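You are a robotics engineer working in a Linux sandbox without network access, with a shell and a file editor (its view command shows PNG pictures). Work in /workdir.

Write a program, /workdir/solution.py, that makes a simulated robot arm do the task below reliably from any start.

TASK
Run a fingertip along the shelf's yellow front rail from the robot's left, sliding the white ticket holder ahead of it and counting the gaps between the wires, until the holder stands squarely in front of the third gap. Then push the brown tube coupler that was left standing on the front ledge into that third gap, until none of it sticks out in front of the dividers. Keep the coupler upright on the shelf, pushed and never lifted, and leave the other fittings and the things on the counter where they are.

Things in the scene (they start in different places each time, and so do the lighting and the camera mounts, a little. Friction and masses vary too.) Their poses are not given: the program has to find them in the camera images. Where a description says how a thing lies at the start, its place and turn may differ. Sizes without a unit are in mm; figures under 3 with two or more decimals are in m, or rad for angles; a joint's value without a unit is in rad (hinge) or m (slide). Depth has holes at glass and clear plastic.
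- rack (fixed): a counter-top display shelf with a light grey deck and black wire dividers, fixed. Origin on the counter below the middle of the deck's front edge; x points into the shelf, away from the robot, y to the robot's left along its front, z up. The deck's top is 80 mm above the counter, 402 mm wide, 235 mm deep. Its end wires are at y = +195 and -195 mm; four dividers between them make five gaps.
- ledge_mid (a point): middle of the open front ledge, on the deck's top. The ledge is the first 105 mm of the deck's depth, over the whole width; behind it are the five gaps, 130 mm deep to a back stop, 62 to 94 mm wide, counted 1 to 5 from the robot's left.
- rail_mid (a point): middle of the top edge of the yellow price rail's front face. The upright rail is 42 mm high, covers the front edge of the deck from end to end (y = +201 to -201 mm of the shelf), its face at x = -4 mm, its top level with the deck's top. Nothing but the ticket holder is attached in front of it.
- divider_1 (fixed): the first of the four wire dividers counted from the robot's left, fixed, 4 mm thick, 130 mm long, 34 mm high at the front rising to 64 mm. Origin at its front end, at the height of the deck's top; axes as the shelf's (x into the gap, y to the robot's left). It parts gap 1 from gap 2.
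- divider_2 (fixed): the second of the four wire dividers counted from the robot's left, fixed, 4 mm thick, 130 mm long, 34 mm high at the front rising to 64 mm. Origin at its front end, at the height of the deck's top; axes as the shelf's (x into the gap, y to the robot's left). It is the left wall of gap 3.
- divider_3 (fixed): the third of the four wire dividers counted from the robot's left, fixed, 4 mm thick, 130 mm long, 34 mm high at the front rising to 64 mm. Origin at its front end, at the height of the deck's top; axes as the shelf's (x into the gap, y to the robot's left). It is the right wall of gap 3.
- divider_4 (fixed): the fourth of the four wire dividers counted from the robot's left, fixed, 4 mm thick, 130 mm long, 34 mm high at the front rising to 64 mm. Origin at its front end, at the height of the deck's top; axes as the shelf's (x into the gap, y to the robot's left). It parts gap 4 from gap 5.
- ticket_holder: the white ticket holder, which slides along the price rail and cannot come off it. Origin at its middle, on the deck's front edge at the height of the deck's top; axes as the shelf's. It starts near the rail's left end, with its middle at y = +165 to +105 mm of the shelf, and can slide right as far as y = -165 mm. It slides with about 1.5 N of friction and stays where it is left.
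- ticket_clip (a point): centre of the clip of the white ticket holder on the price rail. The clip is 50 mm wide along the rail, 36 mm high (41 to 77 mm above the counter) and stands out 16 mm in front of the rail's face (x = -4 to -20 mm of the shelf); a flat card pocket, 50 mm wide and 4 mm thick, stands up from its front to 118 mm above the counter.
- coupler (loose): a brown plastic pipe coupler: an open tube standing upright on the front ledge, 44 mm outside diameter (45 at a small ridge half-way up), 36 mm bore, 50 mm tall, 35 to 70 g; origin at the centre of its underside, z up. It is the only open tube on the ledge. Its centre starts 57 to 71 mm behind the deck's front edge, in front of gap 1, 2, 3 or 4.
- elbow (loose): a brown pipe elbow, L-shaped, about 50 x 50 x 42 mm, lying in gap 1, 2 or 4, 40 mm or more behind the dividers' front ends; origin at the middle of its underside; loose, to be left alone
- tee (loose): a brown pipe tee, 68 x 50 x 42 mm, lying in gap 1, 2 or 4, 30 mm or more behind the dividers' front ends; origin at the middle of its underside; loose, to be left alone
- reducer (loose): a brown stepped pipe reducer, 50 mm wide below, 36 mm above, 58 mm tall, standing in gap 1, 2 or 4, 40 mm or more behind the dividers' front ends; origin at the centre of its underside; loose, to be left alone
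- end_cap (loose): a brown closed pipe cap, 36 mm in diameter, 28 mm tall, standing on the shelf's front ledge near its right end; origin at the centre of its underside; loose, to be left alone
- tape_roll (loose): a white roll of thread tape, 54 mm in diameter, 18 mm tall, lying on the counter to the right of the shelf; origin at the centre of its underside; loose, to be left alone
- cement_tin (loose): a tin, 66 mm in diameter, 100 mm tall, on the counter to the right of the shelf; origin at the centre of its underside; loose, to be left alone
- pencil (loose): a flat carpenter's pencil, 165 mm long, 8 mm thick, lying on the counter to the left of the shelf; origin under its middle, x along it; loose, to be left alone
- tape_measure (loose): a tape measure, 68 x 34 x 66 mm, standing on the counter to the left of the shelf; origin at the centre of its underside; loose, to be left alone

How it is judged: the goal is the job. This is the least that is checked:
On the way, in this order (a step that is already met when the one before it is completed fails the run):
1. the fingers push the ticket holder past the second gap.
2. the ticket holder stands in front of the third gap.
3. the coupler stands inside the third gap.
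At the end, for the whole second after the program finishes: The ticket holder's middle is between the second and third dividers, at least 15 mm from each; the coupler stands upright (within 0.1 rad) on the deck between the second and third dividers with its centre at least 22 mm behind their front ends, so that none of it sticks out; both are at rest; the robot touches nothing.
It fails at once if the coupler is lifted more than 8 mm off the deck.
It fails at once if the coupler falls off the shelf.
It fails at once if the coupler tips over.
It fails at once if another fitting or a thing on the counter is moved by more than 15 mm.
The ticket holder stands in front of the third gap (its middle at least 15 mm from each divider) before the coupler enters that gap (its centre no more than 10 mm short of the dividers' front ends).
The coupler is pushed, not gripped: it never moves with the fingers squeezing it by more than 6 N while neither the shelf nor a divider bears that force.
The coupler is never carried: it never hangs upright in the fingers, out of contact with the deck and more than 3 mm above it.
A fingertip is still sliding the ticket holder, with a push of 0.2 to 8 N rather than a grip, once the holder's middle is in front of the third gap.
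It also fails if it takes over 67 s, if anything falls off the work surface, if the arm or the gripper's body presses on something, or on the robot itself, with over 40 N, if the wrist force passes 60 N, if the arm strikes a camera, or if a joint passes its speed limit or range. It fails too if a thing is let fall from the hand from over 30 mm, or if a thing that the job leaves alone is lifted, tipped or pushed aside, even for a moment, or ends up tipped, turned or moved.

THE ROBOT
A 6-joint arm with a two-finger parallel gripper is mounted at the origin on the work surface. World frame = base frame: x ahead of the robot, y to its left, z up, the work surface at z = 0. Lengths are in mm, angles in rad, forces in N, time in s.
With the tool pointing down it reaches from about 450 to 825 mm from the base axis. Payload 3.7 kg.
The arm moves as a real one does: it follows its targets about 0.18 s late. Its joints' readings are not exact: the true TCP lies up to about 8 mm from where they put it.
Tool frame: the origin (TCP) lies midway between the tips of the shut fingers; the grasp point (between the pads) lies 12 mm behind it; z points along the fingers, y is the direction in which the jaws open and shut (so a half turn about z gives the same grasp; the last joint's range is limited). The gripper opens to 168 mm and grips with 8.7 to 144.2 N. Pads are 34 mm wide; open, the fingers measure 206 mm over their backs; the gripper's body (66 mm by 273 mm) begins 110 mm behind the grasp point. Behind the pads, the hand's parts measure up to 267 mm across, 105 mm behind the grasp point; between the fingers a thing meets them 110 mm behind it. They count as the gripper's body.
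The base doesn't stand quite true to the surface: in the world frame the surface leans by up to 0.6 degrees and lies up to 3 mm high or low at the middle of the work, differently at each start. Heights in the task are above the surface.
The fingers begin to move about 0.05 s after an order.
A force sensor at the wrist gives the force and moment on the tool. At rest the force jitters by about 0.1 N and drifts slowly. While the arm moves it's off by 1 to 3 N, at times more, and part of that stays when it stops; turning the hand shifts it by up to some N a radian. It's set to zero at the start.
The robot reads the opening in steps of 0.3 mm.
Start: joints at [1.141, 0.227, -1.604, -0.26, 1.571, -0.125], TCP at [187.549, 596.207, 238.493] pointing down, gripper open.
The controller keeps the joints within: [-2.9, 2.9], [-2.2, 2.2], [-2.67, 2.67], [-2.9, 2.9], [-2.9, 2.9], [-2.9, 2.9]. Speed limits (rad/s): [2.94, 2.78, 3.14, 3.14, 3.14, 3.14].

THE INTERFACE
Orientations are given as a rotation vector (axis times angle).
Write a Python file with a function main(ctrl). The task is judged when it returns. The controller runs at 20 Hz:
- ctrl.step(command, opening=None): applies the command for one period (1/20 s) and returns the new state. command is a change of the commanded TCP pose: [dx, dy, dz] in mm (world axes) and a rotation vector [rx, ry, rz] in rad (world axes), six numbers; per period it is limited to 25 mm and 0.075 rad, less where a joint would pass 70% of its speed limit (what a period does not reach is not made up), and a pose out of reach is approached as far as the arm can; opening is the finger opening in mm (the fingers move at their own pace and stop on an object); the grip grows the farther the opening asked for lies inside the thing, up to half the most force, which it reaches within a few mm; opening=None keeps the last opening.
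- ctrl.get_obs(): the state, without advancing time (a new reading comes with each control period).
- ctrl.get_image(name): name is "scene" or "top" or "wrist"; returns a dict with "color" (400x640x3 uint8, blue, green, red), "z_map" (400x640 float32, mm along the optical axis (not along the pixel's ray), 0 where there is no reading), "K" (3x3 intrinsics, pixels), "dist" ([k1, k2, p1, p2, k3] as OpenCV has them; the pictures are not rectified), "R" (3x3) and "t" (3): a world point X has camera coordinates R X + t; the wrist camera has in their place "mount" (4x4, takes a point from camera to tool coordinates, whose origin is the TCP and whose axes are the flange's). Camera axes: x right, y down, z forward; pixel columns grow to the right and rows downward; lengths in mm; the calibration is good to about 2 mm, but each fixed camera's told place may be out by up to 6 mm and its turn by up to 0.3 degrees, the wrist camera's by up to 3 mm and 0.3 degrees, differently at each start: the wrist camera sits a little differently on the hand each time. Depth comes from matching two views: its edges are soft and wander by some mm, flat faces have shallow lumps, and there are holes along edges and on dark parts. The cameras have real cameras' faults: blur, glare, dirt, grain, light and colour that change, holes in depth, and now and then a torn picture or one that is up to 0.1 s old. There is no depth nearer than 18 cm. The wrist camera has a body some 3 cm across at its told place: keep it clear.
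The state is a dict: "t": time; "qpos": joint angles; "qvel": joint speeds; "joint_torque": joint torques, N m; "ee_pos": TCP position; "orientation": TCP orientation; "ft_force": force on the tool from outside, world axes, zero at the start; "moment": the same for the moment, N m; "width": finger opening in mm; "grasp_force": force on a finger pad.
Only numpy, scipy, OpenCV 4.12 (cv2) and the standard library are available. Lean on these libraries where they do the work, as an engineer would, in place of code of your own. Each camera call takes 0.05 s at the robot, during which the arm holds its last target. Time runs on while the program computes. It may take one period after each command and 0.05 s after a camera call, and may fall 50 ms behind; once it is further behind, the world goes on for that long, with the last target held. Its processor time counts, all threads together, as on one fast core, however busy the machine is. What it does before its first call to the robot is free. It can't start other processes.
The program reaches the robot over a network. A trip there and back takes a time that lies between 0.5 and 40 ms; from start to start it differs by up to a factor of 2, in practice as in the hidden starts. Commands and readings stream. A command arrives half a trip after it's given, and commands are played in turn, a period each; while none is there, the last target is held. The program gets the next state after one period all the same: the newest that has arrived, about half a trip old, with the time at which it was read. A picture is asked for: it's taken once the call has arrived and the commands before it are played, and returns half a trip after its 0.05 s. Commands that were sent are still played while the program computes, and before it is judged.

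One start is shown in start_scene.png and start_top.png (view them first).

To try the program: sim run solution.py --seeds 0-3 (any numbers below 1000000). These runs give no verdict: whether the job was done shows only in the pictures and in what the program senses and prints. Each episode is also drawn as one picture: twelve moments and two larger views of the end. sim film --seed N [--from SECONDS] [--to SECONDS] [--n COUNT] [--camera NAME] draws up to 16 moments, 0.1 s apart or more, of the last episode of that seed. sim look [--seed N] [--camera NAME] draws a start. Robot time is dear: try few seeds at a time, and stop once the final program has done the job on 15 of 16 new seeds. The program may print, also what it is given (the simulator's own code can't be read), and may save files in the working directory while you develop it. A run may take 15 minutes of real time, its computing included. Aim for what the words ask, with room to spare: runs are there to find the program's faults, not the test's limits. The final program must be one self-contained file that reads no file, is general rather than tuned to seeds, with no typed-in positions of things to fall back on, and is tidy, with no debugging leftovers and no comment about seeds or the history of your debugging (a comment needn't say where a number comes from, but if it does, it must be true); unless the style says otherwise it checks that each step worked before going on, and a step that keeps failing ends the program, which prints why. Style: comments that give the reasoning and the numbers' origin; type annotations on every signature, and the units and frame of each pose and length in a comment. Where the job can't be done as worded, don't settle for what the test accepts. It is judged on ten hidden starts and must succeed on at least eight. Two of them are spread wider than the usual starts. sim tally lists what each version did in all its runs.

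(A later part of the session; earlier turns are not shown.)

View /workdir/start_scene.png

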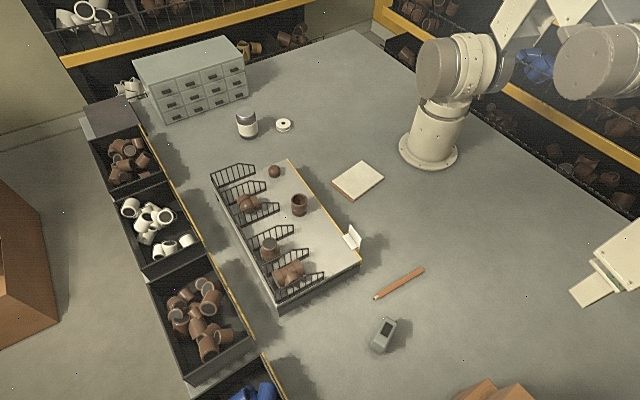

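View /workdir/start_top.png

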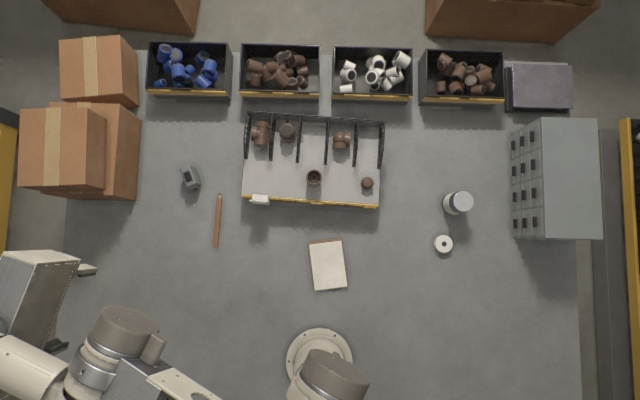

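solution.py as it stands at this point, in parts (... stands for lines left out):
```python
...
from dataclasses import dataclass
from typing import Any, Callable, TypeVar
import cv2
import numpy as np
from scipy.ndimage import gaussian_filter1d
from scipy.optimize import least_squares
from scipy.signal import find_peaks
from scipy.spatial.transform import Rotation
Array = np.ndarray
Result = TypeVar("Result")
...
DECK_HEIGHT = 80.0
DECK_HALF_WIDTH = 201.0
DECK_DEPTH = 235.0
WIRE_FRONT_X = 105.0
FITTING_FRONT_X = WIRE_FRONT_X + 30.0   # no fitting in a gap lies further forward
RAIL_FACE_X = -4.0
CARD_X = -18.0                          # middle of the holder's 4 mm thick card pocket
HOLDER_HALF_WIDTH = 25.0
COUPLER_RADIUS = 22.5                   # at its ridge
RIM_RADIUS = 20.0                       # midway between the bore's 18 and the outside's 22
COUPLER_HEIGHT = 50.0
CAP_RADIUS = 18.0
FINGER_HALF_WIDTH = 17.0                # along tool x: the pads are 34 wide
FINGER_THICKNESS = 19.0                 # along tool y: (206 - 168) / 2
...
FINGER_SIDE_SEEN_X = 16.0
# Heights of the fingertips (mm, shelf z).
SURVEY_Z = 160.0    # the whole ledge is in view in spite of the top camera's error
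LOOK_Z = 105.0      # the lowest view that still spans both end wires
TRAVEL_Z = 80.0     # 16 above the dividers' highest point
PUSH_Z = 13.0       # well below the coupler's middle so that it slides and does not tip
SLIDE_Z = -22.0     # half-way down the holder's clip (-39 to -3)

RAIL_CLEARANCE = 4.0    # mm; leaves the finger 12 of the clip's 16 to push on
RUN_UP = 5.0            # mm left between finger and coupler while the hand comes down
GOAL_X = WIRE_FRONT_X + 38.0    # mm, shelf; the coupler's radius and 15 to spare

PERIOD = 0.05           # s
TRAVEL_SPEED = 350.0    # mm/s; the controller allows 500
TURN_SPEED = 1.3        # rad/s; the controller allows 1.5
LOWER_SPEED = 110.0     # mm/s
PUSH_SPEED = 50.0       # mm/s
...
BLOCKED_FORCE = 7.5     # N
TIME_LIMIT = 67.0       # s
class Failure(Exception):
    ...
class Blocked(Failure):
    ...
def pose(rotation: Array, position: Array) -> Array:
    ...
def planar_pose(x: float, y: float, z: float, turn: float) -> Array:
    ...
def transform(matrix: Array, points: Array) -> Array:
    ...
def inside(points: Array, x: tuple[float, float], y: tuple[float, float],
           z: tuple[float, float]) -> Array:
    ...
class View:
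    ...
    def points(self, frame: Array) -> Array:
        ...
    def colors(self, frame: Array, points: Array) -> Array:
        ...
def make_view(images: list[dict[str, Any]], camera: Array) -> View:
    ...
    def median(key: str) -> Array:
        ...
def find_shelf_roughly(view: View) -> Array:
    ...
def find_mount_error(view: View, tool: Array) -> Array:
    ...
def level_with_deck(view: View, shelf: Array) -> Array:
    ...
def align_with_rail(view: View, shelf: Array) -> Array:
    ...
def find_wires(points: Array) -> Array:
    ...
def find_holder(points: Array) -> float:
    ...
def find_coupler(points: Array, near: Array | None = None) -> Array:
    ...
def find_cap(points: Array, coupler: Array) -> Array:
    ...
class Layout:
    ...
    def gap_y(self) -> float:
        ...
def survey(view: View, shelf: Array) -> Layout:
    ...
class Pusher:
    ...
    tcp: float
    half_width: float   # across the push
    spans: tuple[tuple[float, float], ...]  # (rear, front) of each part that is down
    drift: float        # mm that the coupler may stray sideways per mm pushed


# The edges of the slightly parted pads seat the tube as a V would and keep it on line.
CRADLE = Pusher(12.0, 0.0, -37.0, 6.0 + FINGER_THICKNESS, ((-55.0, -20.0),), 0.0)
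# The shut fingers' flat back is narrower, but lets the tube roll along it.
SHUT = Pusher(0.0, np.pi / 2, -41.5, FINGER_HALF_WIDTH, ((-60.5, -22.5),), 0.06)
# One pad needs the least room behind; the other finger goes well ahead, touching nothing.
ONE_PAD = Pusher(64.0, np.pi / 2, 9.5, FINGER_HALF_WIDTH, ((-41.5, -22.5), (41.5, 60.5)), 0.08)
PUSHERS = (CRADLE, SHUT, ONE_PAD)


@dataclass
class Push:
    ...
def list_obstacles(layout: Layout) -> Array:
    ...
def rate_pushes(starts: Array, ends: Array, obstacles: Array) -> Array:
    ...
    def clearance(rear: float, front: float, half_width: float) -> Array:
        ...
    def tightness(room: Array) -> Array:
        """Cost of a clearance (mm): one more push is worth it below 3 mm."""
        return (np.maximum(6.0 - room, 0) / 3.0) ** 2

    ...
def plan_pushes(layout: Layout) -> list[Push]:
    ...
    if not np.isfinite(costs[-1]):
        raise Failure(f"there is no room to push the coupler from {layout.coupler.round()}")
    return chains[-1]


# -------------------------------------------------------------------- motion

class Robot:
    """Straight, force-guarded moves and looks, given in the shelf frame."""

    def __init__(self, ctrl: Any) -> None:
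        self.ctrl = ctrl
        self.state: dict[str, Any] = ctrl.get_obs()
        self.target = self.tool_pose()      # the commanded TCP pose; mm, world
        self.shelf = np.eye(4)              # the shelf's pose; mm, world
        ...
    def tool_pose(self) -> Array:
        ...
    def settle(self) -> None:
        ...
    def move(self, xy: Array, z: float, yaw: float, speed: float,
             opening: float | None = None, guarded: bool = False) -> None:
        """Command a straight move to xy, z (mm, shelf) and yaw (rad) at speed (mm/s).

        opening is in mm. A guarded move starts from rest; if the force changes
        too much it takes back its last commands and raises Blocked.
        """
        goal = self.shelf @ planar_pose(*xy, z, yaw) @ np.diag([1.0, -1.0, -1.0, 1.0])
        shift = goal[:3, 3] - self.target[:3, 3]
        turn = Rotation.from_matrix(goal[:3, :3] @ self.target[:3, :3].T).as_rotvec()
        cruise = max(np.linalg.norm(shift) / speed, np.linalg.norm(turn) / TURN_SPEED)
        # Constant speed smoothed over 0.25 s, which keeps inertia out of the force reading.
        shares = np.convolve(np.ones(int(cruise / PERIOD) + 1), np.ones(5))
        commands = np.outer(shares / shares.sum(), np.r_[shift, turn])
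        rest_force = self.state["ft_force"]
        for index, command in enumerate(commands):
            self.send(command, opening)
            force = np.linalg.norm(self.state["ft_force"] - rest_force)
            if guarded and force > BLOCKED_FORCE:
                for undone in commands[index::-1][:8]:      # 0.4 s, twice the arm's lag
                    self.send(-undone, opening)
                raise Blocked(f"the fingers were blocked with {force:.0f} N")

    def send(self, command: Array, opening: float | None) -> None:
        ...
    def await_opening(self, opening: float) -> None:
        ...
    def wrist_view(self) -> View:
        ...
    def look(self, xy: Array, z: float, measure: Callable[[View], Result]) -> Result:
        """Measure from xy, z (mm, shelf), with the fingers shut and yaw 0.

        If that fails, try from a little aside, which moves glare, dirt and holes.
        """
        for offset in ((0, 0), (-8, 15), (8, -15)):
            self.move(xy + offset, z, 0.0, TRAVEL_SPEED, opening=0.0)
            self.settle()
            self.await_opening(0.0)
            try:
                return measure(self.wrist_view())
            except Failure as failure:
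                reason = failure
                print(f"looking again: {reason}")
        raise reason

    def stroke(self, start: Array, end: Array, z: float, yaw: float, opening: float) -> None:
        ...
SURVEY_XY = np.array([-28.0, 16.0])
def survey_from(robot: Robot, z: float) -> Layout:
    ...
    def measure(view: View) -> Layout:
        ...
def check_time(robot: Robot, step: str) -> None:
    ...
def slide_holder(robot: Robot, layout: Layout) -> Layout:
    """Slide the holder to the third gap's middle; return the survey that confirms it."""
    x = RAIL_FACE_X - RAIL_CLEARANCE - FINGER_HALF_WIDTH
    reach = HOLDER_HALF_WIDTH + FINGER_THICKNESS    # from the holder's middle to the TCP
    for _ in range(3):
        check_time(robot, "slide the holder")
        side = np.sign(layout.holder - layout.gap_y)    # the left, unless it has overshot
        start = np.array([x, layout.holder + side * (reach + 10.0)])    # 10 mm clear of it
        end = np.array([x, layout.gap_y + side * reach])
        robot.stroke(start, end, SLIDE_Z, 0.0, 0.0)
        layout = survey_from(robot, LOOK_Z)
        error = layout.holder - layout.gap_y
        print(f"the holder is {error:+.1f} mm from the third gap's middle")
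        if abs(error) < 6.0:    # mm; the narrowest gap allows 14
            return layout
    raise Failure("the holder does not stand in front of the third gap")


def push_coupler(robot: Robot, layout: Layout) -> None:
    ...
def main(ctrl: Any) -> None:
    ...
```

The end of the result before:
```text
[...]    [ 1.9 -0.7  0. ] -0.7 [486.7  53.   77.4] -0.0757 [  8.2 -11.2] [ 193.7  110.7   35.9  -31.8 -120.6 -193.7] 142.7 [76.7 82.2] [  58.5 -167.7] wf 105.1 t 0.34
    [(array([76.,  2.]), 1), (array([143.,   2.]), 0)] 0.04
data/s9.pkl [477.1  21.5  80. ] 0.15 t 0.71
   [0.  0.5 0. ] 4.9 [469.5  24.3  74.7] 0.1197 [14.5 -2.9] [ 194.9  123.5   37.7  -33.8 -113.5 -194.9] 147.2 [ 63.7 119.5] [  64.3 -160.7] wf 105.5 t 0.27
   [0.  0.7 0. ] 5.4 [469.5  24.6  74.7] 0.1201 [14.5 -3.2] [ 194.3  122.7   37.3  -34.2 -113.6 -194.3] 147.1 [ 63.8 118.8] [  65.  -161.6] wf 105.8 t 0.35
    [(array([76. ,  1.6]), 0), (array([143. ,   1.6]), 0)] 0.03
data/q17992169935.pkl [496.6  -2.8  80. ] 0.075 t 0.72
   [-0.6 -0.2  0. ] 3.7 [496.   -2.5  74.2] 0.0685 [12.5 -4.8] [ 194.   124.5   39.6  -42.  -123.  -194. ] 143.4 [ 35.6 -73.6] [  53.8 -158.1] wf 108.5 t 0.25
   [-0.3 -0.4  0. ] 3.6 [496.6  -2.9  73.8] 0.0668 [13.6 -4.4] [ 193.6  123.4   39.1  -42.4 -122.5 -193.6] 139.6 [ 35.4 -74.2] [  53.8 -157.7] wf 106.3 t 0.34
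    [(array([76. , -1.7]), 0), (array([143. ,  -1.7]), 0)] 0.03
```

```bash
cd /workdir; { cat solution.py | sed 's/^def main(/def main0(/'; cat <<'E'

import pickle,time
def main(ctrl):
    np.set_printoptions(precision=1,suppress=True,linewidth=200)
    r=Robot(ctrl)
    images=[ctrl.get_image("top") for _ in range(3)]
    r.shelf=find_shelf_roughly(make_view(images,np.linalg.inv(pose(images[0]["R"],images[0]["t"]))))
    print('top yaw',np.arctan2(r.shelf[1,0],r.shelf[0,0]))
    survey_from(r,SURVEY_Z);L=survey_from(r,LOOK_Z);print(L.wires,L.coupler,L.holder,r.mount_error,r.shelf[:3,2]*1000,np.arctan2(r.shelf[1,0],r.shelf[0,0]))
    D={'L':vars(L),'views':[]}
    for xy,yaw in (((-28,130),0),((-28,-100),0),((20,16),0)):
        r.move(np.array(xy,float),LOOK_Z,yaw,300);r.settle();v=r.wrist_view();D['views'].append(vars(v))
        S=align_with_rail(v,level_with_deck(v,r.shelf)) if xy[0]<0 else level_with_deck(v,r.shelf);E=np.linalg.inv(r.shelf)@S
        try: c=find_coupler(v.points(r.shelf))
        except Failure: c=None
        print('view',xy,E[:3,3],Rotation.from_matrix(E[:3,:3]).as_rotvec()*1000,c)
    def touch(p,d,name):
        p=np.array(p,float);r.move(p[:2],TRAVEL_Z,0,300);r.move(p[:2],p[2],0,150);r.settle();r.settle()
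        f0=r.state['ft_force'];dw=r.shelf[:3,:3]@d;H=[]
        for k in range(70):
            r.send(np.r_[dw*.25,0,0,0],None);f=-(r.state['ft_force']-f0)@dw
            q=transform(np.linalg.inv(r.shelf),r.state['ee_pos']);H.append((q@np.abs(d),f))
            if f>3:break
        print(name,q,np.array(H[-5:]).T.tolist().__repr__()[:0],np.array(H[-5:]).T.ravel())
        r.move(p[:2],p[2],0,100);r.move(p[:2],TRAVEL_Z,0,200)
    touch((-28,70,-22),np.array([1.,0,0]),'rail (-21)')
    touch((-28,-130,-22),np.array([1.,0,0]),'rail (-21)')
    g=L.gap_y
    touch((130,g,8),np.array([0,0,-1.]),'deck')
    touch((130,L.wires[2]-28,15),np.array([0,1.,0]),'wire %.1f'%(L.wires[2]-21))
    touch((130,L.wires[3]+28,15),np.array([0,-1.,0]),'wire %.1f'%(L.wires[3]+21))
    touch((25,-100,8),np.array([0,0,-1.]),'deck')
    pickle.dump(D,open('data/t%d.pkl'%int(time.time()*10),'wb'))
E
} > probe3.py; sim run probe3.py --seeds 9; sim run probe3.py --seeds 13;  sim run probe3.py --seeds 57
```

```text
seed 9: ran (37.48 s, 0.66 s of it while the program computed)
  peaks (forces smoothed over 0.04 s; joint_speed as a share of its limit): {'wrist_N': 42.42, 'joint_speed': 0.28}
  printed:
    top yaw 0.1250000000000008
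    [ 194.1  123.3   37.4  -34.3 -113.8 -194.1] [ 63.2 119. ] 147.15762715795253 [-0.1  0.8  0. ] [ 15.1  -2.6 999.9] 0.1212735643285321
    view (-28, 130) [-0.3  0.  -0.4] [-3.   1.2 -1.6] [ 63.3 119.6]
    view (-28, -100) [ 0.8 -0.   1.3] [ 2.9 -2.5 -0.4] [ 64.4 119.2]
    view (20, 16) [0.  0.  0.5] [-0.5 -0.4 -0. ] [ 64.3 118.8]
    rail (-21) [-20.4  70.1 -21.9]  [-21.3 -21.  -20.8 -20.5 -20.4   0.3  -0.    0.2   0.2   8.9]
    rail (-21) [ -19.9 -129.9  -21.9]  [-20.8 -20.6 -20.3 -20.1 -19.9   0.2   0.2   0.3   0.2   6.4]
    deck [130.1   1.6   0.4]  [ 1.3  1.   0.8  0.5  0.4 -0.  -0.3 -0.1 -0.1 19.7]
    wire 16.4 [130.1  15.4  15. ]  [14.6 14.9 15.1 15.3 15.4  0.2  0.4  1.   2.2  3.1]
    wire -13.3 [130.1 -14.4  15.1]  [-13.6 -13.8 -14.1 -14.3 -14.4  -0.    0.1   0.2   2.2   3.6]
    deck [ 25.2 -99.9   0.9]  [ 1.8  1.5  1.3  1.   0.9 -0.   0.1  0.2  0.1 24.6]
seed 9 drawn, picture: /workdir/pics/film_8_9.png
1 run
seed 13: stopped at 14.94 s: the program stopped with an error, or used up its computing time (14.94 s, 0.63 s of it while the program computed)
  peaks (forces smoothed over 0.04 s; joint_speed as a share of its limit): {'wrist_N': 8.43, 'joint_speed': 0.28}
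  printed:
    Traceback (most recent call last):
      File "/workdir/probe3.py", line 634, in main
        touch((-28,-130,-22),np.array([1.,0,0]),'rail (-21)')
        ~~~~~^^^^^^^^^^^^^^^^^^^^^^^^^^^^^^^^^^^^^^^^^^^^^^^^
      File "/workdir/probe3.py", line 625, in touch
        p=np.array(p,float);r.move(p[:2],TRAVEL_Z,0,300);r.move(p[:2],p[2],0,150);r.settle();r.settle()
                                                                                  ~~~~~~~~^^
      File "/workdir/probe3.py", line 445, in settle
        raise Failure(f"the arm stopped {miss:.0f} mm from its target")
    program.Failure: the arm stopped 7 mm from its target
    top yaw -0.07499999999999939
    [ 194.   123.8   46.3  -40.3 -122.1 -194. ] [ 64.5 126.4] 149.09473274169036 [-0.2  0.9  0. ] [ 17.8  -3.1 999.8] -0.10934054218462069
    view (-28, 130) [-0.1 -0.   0.5] [-2.9 -0.9 -1.3] [ 64.7 126.6]
    view (-28, -100) [ 0.4 -0.   0.5] [ 4.3 -1.7 -0.2] None
    view (20, 16) [-0.   0.   0.7] [ 0.7 -3.  -0. ] [ 65.5 126.1]
    rail (-21) [-19.9  70.2 -21.9]  [-20.8 -20.5 -20.3 -20.  -19.9   0.3   0.7   0.5   0.7   6. ]
seed 13 drawn, picture: /workdir/pics/film_9_13.png
1 run
seed 57: ran (38.78 s, 0.62 s of it while the program computed)
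  peaks (forces smoothed over 0.04 s; joint_speed as a share of its limit): {'wrist_N': 45.76, 'joint_speed': 0.27}
  printed:
    top yaw -0.07499999999999939
    [ 193.5  110.4   36.2  -32.  -119.9 -193.5] [76.9 82.4] 143.47075354277126 [ 2.  -0.5  0. ] [  9.  -10.8 999.9] -0.07380715664120355
    view (-28, 130) [-0.1  0.  -0.2] [-3.6  0.7 -2.1] [76.9 83.6]
    view (-28, -100) [ 0.6 -0.   1.2] [ 3.3 -2.1 -0.4] [77.5 82.2]
    view (20, 16) [ 0.  -0.   0.8] [-0.2 -1.2 -0. ] [77.9 82.3]
    rail (-21) [-19.1  70.5 -21.2]  [-19.9 -19.7 -19.4 -19.2 -19.1  -0.5  -0.3  -0.5  -0.2  12.3]
    rail (-21) [ -18.5 -129.6  -21.1]  [-19.4 -19.2 -18.9 -18.7 -18.5  -0.3  -0.2  -0.1  -0.1   8.4]
    deck [130.2   2.6  -1.1]  [-0.3 -0.5 -0.8 -1.  -1.1  0.   0.3  0.2  0.1 20.6]
    wire 15.2 [130.2  14.4  15.9]  [13.6 13.9 14.1 14.3 14.4  0.5  0.5  1.4  2.4  3.3]
    wire -11.0 [130.1 -11.9  15.9]  [-11.2 -11.4 -11.7 -11.8 -11.9   0.2   0.2   0.7   2.8   3.5]
    deck [ 25.2 -99.6  -1.2]  [-0.3 -0.5 -0.8 -1.  -1.2 -0.3 -0.1 -0.3 -0.3 20. ]
seed 57 drawn, picture: /workdir/pics/film_10_57.png
1 run
```

```bash
cd /workdir; python3 - <<'E'
s=open('solution.py').read()
def rep(a,b,n=1):
    global s
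    assert s.count(a)>=1,a
    s=s.replace(a,b)
rep('''        return (np.maximum(6.0 - room, 0) / 3.0) ** 2
''','''        return (np.maximum(6.0 - room, 0) / 3.0) ** 2 + np.maximum(15.0 - room, 0) / 60.0
''')
rep('''"""Cost of a clearance (mm): one more push is worth it below 3 mm."""''','''"""Cost of a clearance (mm): a whole push at 3 mm, a tie-breaker from 6 to 15."""''')
rep('''np.diag([1.0, -1.0, -1.0, 1.0])
''','''np.diag([1.0, -1.0, -1.0, 1.0])
        goal[:3, :3] = lean_outwards(goal[:3, 3]) @ goal[:3, :3]
''')
rep('''class Robot:
''','''def lean_outwards(tcp: Array) -> Array:
    """Rotation (world) that keeps the elbow off its limit with the TCP at tcp (mm, world).

    With the fingers straight down the limit was met at radius + height = 440 mm.
    Nearer than that (plus 20), the hand leans so that the wrist, some 400 mm up,
    stays out. For most shelves it does not lean at all.
    """
    radius = np.hypot(tcp[0], tcp[1])
    angle = np.clip((460.0 - radius - tcp[2]) / 400.0, 0.0, 0.15)
    return Rotation.from_rotvec(angle * np.array([-tcp[1], tcp[0], 0.0]) / radius).as_matrix()


class Robot:
''')
rep('''RAIL_CLEARANCE = 4.0 ''','''SHUT_OPENING = 1.0      # mm; as good as shut, yet the pads do not press on each other
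RAIL_CLEARANCE = 4.0 ''')
rep("SHUT = Pusher(0.0, np.pi / 2, -41.5, FINGER_HALF_WIDTH, ((-60.5, -22.5),), 0.06)","SHUT = Pusher(SHUT_OPENING, np.pi / 2, -42.0, FINGER_HALF_WIDTH, ((-61.5, -22.5),), 0.06)")
rep("TRAVEL_SPEED, opening=0.0)","TRAVEL_SPEED, SHUT_OPENING)")
rep("self.await_opening(0.0)","self.await_opening(SHUT_OPENING)")
rep("SLIDE_Z, 0.0, 0.0)","SLIDE_Z, 0.0, SHUT_OPENING)")
rep("reach = HOLDER_HALF_WIDTH + FINGER_THICKNESS    # from the holder's middle to the TCP","reach = HOLDER_HALF_WIDTH + FINGER_THICKNESS + SHUT_OPENING / 2     # holder's middle to TCP")
rep("(reach + 10.0)])    # 10 mm","(reach + 12.0)])    # 12 mm")
open('solution.py','w').write(s)
E
cat > mk.sh <<'E'
# development wrapper: solution + logging
{ sed 's/^def main(/def main0(/' solution.py; cat <<'F'

import pickle,time
def main(ctrl):
    np.set_printoptions(precision=1,suppress=True,linewidth=200)
    global plan_pushes
    pp=plan_pushes
    def plan_pushes(L):
        c=pp(L);print('  plan',L.coupler,'gap',round(L.gap_y,1),'cap',L.cap,[(p.end,PUSHERS.index(p.pusher)) for p in c]);return c
    st=Robot.stroke;sd=Robot.send;H=[]
    def send(self,c,o):
        sd(self,c,o);H.append((self.state['t'],*transform(np.linalg.inv(self.shelf),self.state['ee_pos']),*self.state['ft_force'],self.state['grasp_force'],self.state['qpos'][2]))
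    def stroke(self,*a):
        H.clear();st(self,*a);h=np.array(H);m=h[:,3]<a[2]+2
        print('  stroke t %.1f-%.1f'%(h[m,0][0],h[m,0][-1]),'Fmax %.1f'%np.linalg.norm(h[m,4:7]-h[h[:,3]<TRAVEL_Z+1][0,4:7]*0,axis=1).max(),'grip %.1f'%h[:,7].max(),'q3 %.2f'%h[:,8].min(),self.shelf[:3,3])
    Robot.send=send;Robot.stroke=stroke
    main0(ctrl)
F
} > dev.py
E
sh mk.sh; sim run dev.py --seeds 13;  sim run dev.py --seeds 20
```

```text
seed 13: ran (28.11 s, 0.42 s of it while the program computed)
  peaks (forces smoothed over 0.04 s; joint_speed as a share of its limit): {'wrist_N': 3.13, 'joint_speed': 0.45}
  printed:
    gaps from the left: [71. 77. 87. 83. 72.] mm
      stroke t 5.2-9.6 Fmax 3.4 grip 0.8 q3 -2.49 [403.5 151.2  77. ]
    the holder is +0.2 mm from the third gap's middle
      plan [ 63.9 126.3] gap 3.1 cap [  67.  -170.6] [(array([64. ,  3.1]), 0), (array([143. ,   3.1]), 0)]
      stroke t 14.3-18.1 Fmax 2.1 grip 0.1 q3 -2.32 [404.5 151.7  77.3]
    the coupler is -41.6 mm into the third gap, +0.1 mm from its middle
      plan [63.4  3.2] gap 3.1 cap [  67.  -170.6] [(array([143. ,   3.1]), 0)]
      stroke t 22.7-25.6 Fmax 2.5 grip 0.1 q3 -2.39 [404.5 151.7  77.3]
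    the coupler is +36.3 mm into the third gap, -0.0 mm from its middle
    done: the holder is at the third gap and the coupler stands inside it
seed 13 drawn, picture: /workdir/pics/film_11_13.png
1 run
seed 20: ran (33.23 s, 0.56 s of it while the program computed)
  peaks (forces smoothed over 0.04 s; joint_speed as a share of its limit): {'wrist_N': 3.11, 'joint_speed': 0.44}
  printed:
    gaps from the left: [85. 72. 84. 78. 70.] mm
      stroke t 5.6-9.9 Fmax 3.3 grip 0.9 q3 -2.52 [442.2  62.3  75.7]
    the holder is +2.2 mm from the third gap's middle
      plan [31.1 -6.9] gap -4.4 cap [  57.4 -164.7] [(array([ 36.4, -36.4]), 0), (array([76. , -4.4]), 0), (array([143. ,  -4.4]), 0)]
      stroke t 14.5-16.5 Fmax 1.6 grip 0.1 q3 -2.33 [442.7  61.5  75.8]
    the coupler is -70.2 mm into the third gap, -30.4 mm from its middle
      plan [ 34.8 -34.8] gap -4.4 cap [  57.4 -164.7] [(array([68. , -4.4]), 0), (array([143. ,  -4.4]), 0)]
      stroke t 21.5-23.7 Fmax 2.0 grip 0.1 q3 -2.42 [442.7  61.5  75.8]
    the coupler is -38.5 mm into the third gap, +1.0 mm from its middle
      plan [66.5 -3.4] gap -4.4 cap [  57.4 -164.7] [(array([143. ,  -4.4]), 0)]
      stroke t 27.7-30.6 Fmax 1.9 grip 0.1 q3 -2.35 [442.7  61.5  75.8]
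    the coupler is +36.9 mm into the third gap, +0.2 mm from its middle
    done: the holder is at the third gap and the coupler stands inside it
seed 20 drawn, picture: /workdir/pics/film_12_20.png
1 run
```

```bash
cd /workdir; sim film --seed 20 --from 6 --to 33 --n 16 --camera wrist; ls -t pics | head -2
```

View /workdir/pics/film_12_20.png

```text
picture: /workdir/pics/part_0_20.png
part_0_20.png
film_12_20.png
```

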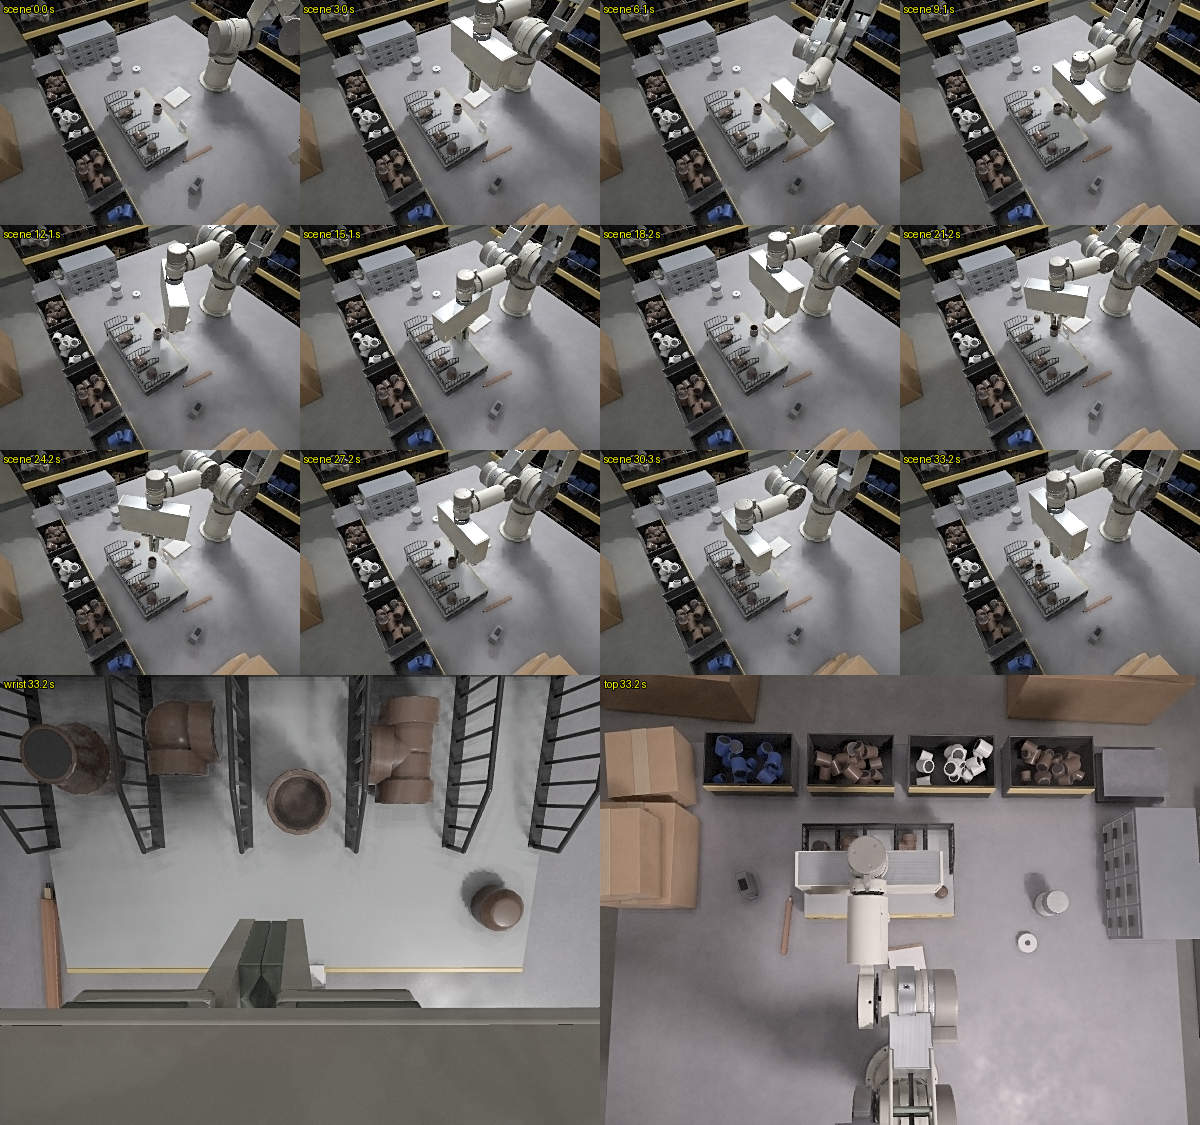

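```bash
cd /workdir; sed -i 's/CRADLE = Pusher(12.0, 0.0, -37.0, 6.0 + FINGER_THICKNESS, ((-55.0, -20.0),), 0.0)/CRADLE = Pusher(12.0, 0.0, -36.0, 6.0 + FINGER_THICKNESS, ((-53.0, -19.0),), 0.0)/' solution.py
cat > pl.py <<'E'
from solution import *
import collections
np.set_printoptions(precision=0,suppress=True,linewidth=200)
rng=np.random.default_rng(0);C=collections.Counter()
for i in range(700):
    while 1:
        g=rng.uniform(62,94,5);g*=390/g.sum()
        if g.min()>62 and g.max()<94:break
    w=195-np.r_[0,np.cumsum(g)];c=np.array([rng.uniform(25,88),rng.uniform(-120,175)]);cap=np.array([rng.uniform(45,68),rng.uniform(-172,-155)])
    if np.linalg.norm(c-cap)<50 or np.hypot(c[0]-105,c[1]-w).min()<25: continue
    L=Layout(np.eye(4),w,w[2:4].mean(),c,cap);O=list_obstacles(L)
    try: ch=plan_pushes(L)
    except Failure as e: print('FAIL',c,cap,w);continue
    r=[rate_pushes(p.start[None],p.end[None],O)[0,PUSHERS.index(p.pusher)] for p in ch]
    C[tuple(PUSHERS.index(p.pusher) for p in ch)]+=1
    if max(r)>2.9: print(c,cap,w,[(p.end,PUSHERS.index(p.pusher)) for p in ch],np.round(r,1).tolist())
print(C)
E
python3 pl.py; sh mk.sh; for s in 55 57 52 12; do sim run dev.py --seeds $s; done
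```

```text
[ 86. -96.] [  48. -162.] [ 195.  108.   28.  -56. -122. -195.] [(array([ 71., -96.]), 2), (array([ 52., -14.]), 2), (array([143., -14.]), 0)] [5.4, 3.1, 1.3]
[  81. -103.] [  60. -157.] [ 195.  114.   44.  -32. -117. -195.] [(array([ 65., -61.]), 1), (array([68.,  6.]), 0), (array([143.,   6.]), 0)] [5.7, 1.2, 1.3]
[ 87. -79.] [  60. -168.] [ 195.  124.   45.  -39. -124. -195.] [(array([52.,  3.]), 2), (array([143.,   3.]), 0)] [5.0, 1.3]
[  84. -108.] [  65. -166.] [ 195.  124.   30.  -52. -127. -195.] [(array([  39., -108.]), 2), (array([ 76., -11.]), 1), (array([143., -11.]), 0)] [5.0, 2.2, 1.2]
[ 86. -90.] [  55. -167.] [ 195.  117.   52.  -40. -123. -195.] [(array([ 71., -90.]), 2), (array([68.,  6.]), 2), (array([143.,   6.]), 0)] [4.3, 2.3, 1.2]
[87. 66.] [  53. -168.] [ 195.  111.   27.  -43. -121. -195.] [(array([56., -8.]), 2), (array([143.,  -8.]), 0)] [4.9, 1.4]
[ 85. -96.] [  52. -165.] [ 195.  115.   50.  -30. -112. -195.] [(array([76., 10.]), 2), (array([143.,  10.]), 0)] [5.7, 1.2]
FAIL [ 87. 172.] [  51. -168.] [ 195.  119.   28.  -62. -131. -195.]
[86. 69.] [  64. -159.] [ 195.  109.   32.  -43. -133. -195.] [(array([71., 69.]), 2), (array([68., -5.]), 0), (array([143.,  -5.]), 0)] [4.7, 1.3, 1.3]
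[85. 81.] [  53. -168.] [ 195.  106.   34.  -32. -125. -195.] [(array([ 70., 107.]), 2), (array([68.,  1.]), 0), (array([143.,   1.]), 0)] [3.1, 1.4, 1.4]
[87. -5.] [  49. -168.] [ 195.  116.   51.  -26. -119. -195.] [(array([143.,  13.]), 1)] [3.5]
[88. 81.] [  48. -164.] [ 195.  125.   33.  -36. -106. -195.] [(array([ 72., 123.]), 2), (array([72., -1.]), 0), (array([143.,  -1.]), 0)] [3.3, 1.5, 1.4]
[35. 13.] [  60. -168.] [ 195.  122.   51.  -26. -104. -195.] [(array([143.,  13.]), 2)] [3.0]
[ 87. -32.] [  58. -159.] [ 195.  114.   29.  -53. -120. -195.] [(array([143., -12.]), 1)] [3.1]
[  83. -105.] [  64. -155.] [ 195.  131.   39.  -44. -126. -195.] [(array([  38., -105.]), 2), (array([76., -2.]), 1), (array([143.,  -2.]), 0)] [3.5, 2.6, 1.2]
[ 80. 173.] [  53. -166.] [ 195.  119.   32.  -45. -118. -195.] [(array([68., -6.]), 1), (array([143.,  -6.]), 0)] [3.1, 1.2]
[  80. -105.] [  49. -159.] [ 195.  107.   42.  -35. -125. -195.] [(array([56.,  4.]), 1), (array([143.,   4.]), 0)] [3.1, 1.3]
Counter({(0, 0): 434, (1, 0): 55, (0,): 42, (2, 0): 25, (2, 0, 0): 24, (1, 0, 0): 21, (0, 0, 0): 18, (2,): 12, (1,): 10, (2, 2, 0): 5, (1, 2, 0): 4, (1, 1, 0): 3, (2, 1, 0): 2, (0, 1): 1})
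seed 55: ran (26.28 s, 0.42 s of it while the program computed)
  peaks (forces smoothed over 0.04 s; joint_speed as a share of its limit): {'wrist_N': 3.11, 'joint_speed': 0.38}
  printed:
    gaps from the left: [74. 82. 80. 74. 77.] mm
      stroke t 5.9-10.1 Fmax 3.4 grip 0.9 q3 -2.55 [434.5 -46.2  80.1]
    the holder is +1.6 mm from the third gap's middle
      plan [ 52.7 -88. ] gap -1.7 cap [  56.4 -161.4] [(array([56. , -1.7]), 2), (array([143. ,  -1.7]), 0)]
      stroke t 14.1-17.1 Fmax 1.8 grip 0.1 q3 -2.32 [435.  -47.1  80.1]
    the coupler is -50.2 mm into the third gap, -0.0 mm from its middle
      plan [54.8 -1.7] gap -1.7 cap [  56.4 -161.4] [(array([143. ,  -1.7]), 0)]
      stroke t 20.7-23.7 Fmax 1.8 grip 0.3 q3 -2.39 [435.  -47.1  80.1]
    the coupler is +36.1 mm into the third gap, +1.3 mm from its middle
    done: the holder is at the third gap and the coupler stands inside it
seed 55 drawn, picture: /workdir/pics/film_13_55.png
1 run
seed 57: ran (25.58 s, 0.53 s of it while the program computed)
  peaks (forces smoothed over 0.04 s; joint_speed as a share of its limit): {'wrist_N': 3.19, 'joint_speed': 0.33}
  printed:
    gaps from the left: [83. 76. 67. 89. 73.] mm
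      stroke t 5.7-10.0 Fmax 3.5 grip 0.9 q3 -2.37 [486.3  53.4  77.3]
    the holder is +1.9 mm from the third gap's middle
      plan [76.6 82.5] gap 2.1 cap [  58.8 -167.5] [(array([72. ,  2.1]), 1), (array([143. ,   2.1]), 0)]
      stroke t 13.9-16.8 Fmax 2.0 grip 0.2 q3 -2.20 [486.7  52.8  77.5]
    the coupler is -27.6 mm into the third gap, +2.2 mm from its middle
      plan [77.4  4.3] gap 2.1 cap [  58.8 -167.5] [(array([143. ,   2.1]), 0)]
      stroke t 20.4-22.9 Fmax 1.5 grip 0.1 q3 -2.17 [486.7  52.8  77.5]
    the coupler is +36.3 mm into the third gap, +1.2 mm from its middle
    done: the holder is at the third gap and the coupler stands inside it
seed 57 drawn, picture: /workdir/pics/film_14_57.png
1 run
seed 52: ran (19.57 s, 0.53 s of it while the program computed)
  peaks (forces smoothed over 0.04 s; joint_speed as a share of its limit): {'wrist_N': 3.13, 'joint_speed': 0.32}
  printed:
    gaps from the left: [71. 78. 93. 72. 76.] mm
      stroke t 5.8-10.0 Fmax 2.9 grip 1.1 q3 -2.57 [417.4 -40.3  72. ]
    the holder is +2.1 mm from the third gap's middle
      plan [58.6 11.7] gap -0.8 cap [  48.1 -160.4] [(array([143. ,  -0.8]), 0)]
      stroke t 13.7-16.7 Fmax 1.0 grip 0.1 q3 -2.44 [417.7 -40.8  72. ]
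    the coupler is +37.5 mm into the third gap, +1.5 mm from its middle
    done: the holder is at the third gap and the coupler stands inside it
seed 52 drawn, picture: /workdir/pics/film_15_52.png
1 run
seed 12: ran (28.99 s, 0.78 s of it while the program computed)
  peaks (forces smoothed over 0.04 s; joint_speed as a share of its limit): {'wrist_N': 3.14, 'joint_speed': 0.49}
  printed:
    gaps from the left: [82. 69. 88. 67. 85.] mm
      stroke t 5.6-9.6 Fmax 3.7 grip 0.9 q3 -2.42 [452.6 108.6  75.6]
    the holder is +2.2 mm from the third gap's middle
      plan [ 52.3 164.2] gap -0.1 cap [  65.6 -161.5] [(array([68. , -0.1]), 0), (array([143. ,  -0.1]), 0)]
      stroke t 14.3-18.9 Fmax 1.5 grip 0.1 q3 -2.26 [453.5 108.1  75.7]
    the coupler is -37.7 mm into the third gap, +0.7 mm from its middle
      plan [67.3  0.6] gap -0.1 cap [  65.6 -161.5] [(array([143. ,  -0.1]), 0)]
      stroke t 23.5-26.4 Fmax 2.2 grip 0.1 q3 -2.29 [453.5 108.1  75.7]
    the coupler is +36.9 mm into the third gap, +0.9 mm from its middle
    done: the holder is at the third gap and the coupler stands inside it
seed 12 drawn, picture: /workdir/pics/film_16_12.png
1 run
```

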